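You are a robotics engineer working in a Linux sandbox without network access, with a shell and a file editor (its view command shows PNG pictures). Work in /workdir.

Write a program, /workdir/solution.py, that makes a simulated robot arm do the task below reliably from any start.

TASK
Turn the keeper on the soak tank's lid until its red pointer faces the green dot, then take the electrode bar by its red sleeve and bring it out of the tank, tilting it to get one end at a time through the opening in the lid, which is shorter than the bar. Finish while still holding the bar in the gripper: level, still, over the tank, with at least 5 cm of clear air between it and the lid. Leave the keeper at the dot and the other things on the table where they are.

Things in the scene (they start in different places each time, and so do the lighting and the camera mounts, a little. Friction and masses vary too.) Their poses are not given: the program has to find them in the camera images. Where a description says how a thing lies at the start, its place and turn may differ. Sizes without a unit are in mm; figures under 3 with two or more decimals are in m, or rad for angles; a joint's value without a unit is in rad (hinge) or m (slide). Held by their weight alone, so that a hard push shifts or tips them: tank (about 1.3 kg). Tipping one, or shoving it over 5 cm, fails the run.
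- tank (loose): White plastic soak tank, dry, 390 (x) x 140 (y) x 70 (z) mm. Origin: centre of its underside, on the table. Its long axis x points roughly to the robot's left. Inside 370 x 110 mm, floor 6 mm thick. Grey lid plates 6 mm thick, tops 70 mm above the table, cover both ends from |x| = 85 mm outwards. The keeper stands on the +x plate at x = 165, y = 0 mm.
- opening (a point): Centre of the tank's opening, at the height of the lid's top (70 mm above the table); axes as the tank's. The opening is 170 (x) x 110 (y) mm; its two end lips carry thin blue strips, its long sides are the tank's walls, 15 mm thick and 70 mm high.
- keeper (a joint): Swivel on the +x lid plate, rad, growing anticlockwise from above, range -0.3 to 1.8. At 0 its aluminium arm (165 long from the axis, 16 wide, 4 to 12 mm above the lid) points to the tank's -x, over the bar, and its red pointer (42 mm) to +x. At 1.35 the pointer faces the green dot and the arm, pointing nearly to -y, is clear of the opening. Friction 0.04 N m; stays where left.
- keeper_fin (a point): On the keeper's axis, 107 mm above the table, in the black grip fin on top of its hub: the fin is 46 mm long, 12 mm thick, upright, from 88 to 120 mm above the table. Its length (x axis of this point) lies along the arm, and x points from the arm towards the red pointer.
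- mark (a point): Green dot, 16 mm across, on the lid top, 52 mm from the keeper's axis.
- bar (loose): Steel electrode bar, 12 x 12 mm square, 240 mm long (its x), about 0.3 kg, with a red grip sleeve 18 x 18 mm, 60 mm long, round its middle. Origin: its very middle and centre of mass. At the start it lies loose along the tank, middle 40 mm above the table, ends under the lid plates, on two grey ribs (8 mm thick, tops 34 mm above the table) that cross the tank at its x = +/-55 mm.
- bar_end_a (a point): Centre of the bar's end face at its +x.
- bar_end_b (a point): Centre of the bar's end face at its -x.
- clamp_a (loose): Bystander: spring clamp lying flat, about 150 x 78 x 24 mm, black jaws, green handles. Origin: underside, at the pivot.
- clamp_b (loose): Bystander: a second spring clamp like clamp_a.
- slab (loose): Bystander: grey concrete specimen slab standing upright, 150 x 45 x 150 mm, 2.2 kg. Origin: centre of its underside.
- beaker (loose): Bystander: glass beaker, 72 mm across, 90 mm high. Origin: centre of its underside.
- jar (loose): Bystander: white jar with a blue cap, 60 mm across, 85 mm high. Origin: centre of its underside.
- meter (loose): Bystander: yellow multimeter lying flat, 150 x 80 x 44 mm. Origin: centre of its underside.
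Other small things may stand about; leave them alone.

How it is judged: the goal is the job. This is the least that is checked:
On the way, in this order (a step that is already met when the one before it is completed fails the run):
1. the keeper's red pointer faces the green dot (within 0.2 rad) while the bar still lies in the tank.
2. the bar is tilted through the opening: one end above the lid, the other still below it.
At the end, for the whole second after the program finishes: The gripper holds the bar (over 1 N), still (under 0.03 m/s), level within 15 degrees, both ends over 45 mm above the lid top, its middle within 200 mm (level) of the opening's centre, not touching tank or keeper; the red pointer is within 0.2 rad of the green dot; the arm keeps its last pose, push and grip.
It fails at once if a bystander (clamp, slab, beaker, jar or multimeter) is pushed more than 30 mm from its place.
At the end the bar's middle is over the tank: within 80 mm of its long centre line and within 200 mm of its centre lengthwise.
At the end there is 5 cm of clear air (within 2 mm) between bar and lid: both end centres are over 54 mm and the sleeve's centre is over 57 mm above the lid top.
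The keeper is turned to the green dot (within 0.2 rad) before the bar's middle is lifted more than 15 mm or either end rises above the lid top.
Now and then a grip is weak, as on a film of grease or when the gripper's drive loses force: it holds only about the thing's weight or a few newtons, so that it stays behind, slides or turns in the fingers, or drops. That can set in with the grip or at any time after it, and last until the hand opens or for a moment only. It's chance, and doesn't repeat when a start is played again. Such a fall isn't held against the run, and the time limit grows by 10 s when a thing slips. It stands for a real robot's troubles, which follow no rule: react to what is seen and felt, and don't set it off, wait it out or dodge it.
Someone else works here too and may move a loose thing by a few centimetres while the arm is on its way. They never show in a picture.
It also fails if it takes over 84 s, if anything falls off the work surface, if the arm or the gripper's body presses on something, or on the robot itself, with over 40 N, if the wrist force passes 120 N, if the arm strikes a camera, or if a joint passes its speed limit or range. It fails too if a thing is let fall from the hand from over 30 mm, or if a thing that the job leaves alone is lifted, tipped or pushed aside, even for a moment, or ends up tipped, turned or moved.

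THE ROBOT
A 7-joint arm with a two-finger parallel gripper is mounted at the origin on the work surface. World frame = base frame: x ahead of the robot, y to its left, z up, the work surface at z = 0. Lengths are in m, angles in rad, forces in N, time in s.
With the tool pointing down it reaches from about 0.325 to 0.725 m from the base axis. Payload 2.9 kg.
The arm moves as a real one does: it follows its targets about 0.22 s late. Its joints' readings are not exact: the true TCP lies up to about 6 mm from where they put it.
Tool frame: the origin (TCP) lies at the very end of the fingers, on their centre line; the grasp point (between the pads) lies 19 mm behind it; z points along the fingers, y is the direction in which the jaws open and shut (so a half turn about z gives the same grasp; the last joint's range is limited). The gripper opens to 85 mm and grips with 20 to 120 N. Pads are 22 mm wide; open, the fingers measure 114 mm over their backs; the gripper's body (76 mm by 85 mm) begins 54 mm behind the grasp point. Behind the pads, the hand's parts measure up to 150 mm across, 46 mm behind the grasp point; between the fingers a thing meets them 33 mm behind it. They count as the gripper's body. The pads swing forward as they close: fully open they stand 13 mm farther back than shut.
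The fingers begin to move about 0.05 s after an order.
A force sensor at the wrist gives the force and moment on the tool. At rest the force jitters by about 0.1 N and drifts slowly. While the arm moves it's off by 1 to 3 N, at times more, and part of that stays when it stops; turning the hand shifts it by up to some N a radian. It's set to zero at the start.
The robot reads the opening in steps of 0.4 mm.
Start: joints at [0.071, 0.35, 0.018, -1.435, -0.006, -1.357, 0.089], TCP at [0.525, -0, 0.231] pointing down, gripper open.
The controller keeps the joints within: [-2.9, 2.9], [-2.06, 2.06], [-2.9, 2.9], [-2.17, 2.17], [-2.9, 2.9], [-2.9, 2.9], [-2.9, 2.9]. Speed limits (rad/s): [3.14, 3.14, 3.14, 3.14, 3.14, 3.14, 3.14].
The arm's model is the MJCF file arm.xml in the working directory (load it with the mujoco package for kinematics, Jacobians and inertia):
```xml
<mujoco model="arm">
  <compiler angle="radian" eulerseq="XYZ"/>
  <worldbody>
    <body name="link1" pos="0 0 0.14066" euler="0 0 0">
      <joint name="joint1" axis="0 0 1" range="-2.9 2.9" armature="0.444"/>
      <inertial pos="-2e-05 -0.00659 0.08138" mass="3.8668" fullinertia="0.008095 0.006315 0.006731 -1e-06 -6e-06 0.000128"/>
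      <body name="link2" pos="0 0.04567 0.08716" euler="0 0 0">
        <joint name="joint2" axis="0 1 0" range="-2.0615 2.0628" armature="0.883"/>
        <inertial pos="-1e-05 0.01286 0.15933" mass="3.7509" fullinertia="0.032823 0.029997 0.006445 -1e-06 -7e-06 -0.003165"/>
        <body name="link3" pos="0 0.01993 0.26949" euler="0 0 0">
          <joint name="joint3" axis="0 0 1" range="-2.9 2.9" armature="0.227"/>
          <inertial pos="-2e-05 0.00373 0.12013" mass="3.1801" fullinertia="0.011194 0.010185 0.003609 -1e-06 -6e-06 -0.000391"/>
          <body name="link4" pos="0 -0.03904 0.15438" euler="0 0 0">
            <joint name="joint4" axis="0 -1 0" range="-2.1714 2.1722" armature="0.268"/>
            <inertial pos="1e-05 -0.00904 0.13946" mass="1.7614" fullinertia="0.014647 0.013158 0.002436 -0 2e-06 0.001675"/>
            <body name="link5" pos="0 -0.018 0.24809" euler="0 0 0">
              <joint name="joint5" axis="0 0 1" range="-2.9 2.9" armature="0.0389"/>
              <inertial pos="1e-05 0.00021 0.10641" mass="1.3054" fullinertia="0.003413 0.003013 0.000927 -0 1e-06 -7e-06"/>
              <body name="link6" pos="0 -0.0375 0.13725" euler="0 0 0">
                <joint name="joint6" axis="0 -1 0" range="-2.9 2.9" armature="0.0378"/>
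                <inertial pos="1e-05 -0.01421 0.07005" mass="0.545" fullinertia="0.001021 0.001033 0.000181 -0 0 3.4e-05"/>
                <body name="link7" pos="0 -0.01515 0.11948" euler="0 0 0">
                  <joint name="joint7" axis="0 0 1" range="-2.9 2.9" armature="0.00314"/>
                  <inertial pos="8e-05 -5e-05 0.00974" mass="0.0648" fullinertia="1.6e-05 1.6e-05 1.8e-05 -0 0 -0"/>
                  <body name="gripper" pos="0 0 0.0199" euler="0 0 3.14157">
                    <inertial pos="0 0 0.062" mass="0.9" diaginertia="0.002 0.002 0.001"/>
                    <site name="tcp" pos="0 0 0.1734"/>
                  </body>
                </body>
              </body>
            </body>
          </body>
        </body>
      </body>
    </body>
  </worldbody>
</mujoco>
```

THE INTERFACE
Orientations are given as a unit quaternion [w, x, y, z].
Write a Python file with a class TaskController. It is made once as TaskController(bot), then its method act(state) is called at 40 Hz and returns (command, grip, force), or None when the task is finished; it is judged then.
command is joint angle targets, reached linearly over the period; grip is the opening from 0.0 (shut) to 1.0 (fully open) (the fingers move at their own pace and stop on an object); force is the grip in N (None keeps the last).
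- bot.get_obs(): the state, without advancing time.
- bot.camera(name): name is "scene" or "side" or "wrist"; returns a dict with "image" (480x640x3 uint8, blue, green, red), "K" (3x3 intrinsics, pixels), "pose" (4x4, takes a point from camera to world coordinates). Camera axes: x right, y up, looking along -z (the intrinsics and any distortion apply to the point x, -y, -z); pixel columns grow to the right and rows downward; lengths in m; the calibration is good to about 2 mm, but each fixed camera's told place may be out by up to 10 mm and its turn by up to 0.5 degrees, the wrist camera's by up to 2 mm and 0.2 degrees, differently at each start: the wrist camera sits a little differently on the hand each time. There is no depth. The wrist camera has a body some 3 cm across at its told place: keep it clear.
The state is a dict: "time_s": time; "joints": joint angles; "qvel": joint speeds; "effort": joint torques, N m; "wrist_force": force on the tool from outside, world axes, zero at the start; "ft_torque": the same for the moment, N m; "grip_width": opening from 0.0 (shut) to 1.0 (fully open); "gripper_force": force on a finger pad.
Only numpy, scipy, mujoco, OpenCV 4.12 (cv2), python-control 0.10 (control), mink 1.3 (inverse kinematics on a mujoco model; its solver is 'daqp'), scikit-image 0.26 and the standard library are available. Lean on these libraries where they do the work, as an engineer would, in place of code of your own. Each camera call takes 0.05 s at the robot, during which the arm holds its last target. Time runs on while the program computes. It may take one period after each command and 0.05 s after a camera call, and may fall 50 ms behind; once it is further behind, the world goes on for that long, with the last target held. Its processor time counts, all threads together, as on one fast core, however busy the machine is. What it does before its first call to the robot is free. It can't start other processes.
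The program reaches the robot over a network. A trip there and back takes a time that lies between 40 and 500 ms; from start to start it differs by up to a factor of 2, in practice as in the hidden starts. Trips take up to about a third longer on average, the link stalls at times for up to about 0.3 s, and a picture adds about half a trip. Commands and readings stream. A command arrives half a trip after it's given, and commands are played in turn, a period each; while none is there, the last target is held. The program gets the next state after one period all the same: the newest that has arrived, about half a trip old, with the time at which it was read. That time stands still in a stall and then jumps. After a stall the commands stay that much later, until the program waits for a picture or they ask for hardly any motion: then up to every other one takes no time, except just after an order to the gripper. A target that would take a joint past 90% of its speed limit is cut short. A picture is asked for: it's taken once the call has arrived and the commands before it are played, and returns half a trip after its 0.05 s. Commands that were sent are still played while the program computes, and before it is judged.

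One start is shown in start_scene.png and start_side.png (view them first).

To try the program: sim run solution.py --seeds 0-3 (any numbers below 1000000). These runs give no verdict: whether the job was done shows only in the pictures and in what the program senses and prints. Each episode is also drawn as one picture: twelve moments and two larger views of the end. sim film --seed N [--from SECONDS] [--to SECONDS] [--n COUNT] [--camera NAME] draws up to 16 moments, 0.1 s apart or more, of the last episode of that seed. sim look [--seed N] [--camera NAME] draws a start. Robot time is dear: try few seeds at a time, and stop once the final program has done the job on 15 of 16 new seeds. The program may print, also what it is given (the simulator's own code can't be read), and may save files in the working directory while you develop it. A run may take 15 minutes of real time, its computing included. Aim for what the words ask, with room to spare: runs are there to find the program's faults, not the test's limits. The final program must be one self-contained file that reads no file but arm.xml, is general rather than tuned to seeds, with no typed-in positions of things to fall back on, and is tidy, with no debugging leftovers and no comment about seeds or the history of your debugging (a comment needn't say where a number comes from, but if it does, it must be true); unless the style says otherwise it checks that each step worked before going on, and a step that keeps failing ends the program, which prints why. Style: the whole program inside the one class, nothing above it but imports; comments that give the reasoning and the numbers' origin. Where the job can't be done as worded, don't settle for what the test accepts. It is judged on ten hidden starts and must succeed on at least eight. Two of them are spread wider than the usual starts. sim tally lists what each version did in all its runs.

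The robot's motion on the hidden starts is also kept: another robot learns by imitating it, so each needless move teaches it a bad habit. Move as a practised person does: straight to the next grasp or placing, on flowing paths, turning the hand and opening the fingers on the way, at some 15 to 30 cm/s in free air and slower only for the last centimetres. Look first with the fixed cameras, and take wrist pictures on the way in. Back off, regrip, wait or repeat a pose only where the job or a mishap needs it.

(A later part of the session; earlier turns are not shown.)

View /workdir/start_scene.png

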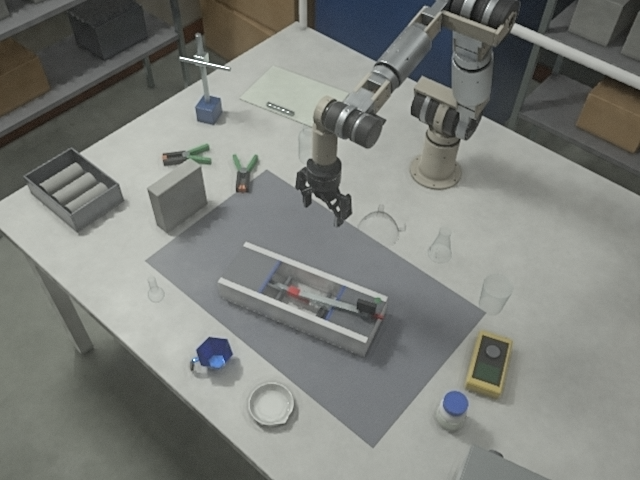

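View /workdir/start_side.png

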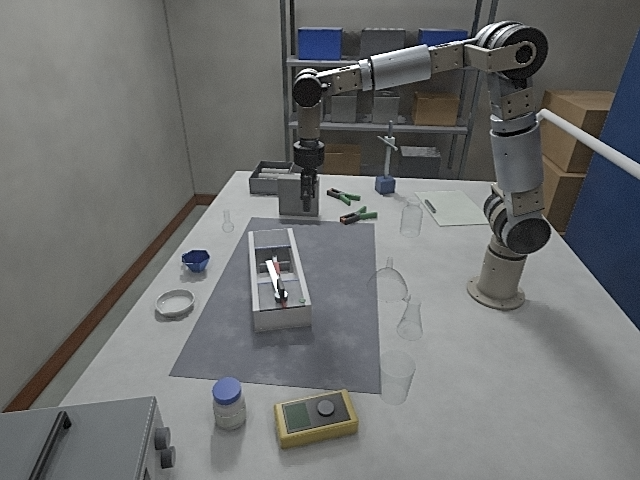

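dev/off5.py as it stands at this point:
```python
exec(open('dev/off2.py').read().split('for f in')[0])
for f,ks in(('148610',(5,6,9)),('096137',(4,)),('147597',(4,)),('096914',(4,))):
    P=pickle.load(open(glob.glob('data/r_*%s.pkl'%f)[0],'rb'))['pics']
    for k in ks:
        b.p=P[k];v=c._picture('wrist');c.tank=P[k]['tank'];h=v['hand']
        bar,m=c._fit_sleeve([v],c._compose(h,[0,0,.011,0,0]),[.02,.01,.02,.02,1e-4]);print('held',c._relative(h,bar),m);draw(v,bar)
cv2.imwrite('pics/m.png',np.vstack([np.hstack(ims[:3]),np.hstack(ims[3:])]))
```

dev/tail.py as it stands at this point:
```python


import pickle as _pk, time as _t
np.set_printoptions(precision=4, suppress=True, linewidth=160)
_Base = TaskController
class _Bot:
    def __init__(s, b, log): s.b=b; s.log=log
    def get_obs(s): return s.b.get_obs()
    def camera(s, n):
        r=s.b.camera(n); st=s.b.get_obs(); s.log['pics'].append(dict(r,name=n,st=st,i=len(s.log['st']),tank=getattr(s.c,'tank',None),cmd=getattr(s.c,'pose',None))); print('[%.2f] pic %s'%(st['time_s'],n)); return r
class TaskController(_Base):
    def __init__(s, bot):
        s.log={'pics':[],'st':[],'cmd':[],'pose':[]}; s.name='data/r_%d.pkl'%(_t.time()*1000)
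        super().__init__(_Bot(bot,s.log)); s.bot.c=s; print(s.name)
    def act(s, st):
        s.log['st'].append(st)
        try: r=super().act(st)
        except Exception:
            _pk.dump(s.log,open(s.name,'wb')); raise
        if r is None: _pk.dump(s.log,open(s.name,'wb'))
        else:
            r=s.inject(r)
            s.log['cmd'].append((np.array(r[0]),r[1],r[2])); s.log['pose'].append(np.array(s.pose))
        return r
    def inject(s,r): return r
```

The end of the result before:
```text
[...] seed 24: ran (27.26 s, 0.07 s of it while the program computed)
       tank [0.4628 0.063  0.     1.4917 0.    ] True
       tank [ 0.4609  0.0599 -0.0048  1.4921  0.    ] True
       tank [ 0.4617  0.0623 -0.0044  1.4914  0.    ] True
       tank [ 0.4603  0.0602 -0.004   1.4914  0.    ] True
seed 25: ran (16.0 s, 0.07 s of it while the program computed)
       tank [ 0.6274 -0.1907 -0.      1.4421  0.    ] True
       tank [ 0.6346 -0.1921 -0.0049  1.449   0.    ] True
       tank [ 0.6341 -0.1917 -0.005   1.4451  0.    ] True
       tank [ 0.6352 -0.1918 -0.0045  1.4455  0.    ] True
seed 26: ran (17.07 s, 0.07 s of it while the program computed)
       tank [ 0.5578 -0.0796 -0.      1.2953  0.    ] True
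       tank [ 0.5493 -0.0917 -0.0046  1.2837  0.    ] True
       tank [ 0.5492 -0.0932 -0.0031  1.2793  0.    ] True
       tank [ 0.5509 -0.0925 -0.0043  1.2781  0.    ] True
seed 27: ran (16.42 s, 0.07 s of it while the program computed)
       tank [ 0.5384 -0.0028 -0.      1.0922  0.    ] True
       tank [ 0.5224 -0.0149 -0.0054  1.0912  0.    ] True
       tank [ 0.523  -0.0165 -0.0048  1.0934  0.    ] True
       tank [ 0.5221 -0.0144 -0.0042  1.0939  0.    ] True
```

```bash
cd /workdir; sed -i "s|'data/r_%d.pkl'%(_t.time()\*1000)|'data/r_%d%03d.pkl'%(_t.time()*1000,int.from_bytes(__import__('os').urandom(2),'big')%1000)|" dev/tail.py; python - <<'E'
import pickle,cv2,numpy as np
P=pickle.load(open('data/r_1799218247563.pkl','rb'))['pics']
ims=[cv2.resize(p['image'][130:430,170:370],None,fx=3,fy=3,interpolation=cv2.INTER_CUBIC) for p in P[5:11]]
cv2.imwrite('pics/m.png',np.vstack([np.hstack(ims[:3]),np.hstack(ims[3:])]))
im=P[6]['image'];print(im[255:400:8,272])
print(P[8]['image'][180:300:8,300])
E
```

View /workdir/pics/m.png

```text
[[166 163 169]
 [ 14  14  59]
 [103 103 164]
 [119 119 178]
 [128 129 185]
 [140 141 194]
 [153 153 202]
 [162 162 205]
 [164 165 204]
 [170 171 206]
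 [177 178 210]
 [189 190 219]
 [188 189 217]
 [193 194 221]
 [192 193 221]
 [190 191 222]
 [182 183 217]
 [174 175 211]
 [254 251 255]]
[[163 163 169]
 [165 166 171]
 [171 172 177]
 [171 172 177]
 [ 80  80 104]
 [ 94  94 170]
 [ 95  96 170]
 [100 100 175]
 [108 109 179]
 [117 118 185]
 [120 121 185]
 [128 128 188]
 [134 135 190]
 [139 139 191]
 [145 146 196]]
```

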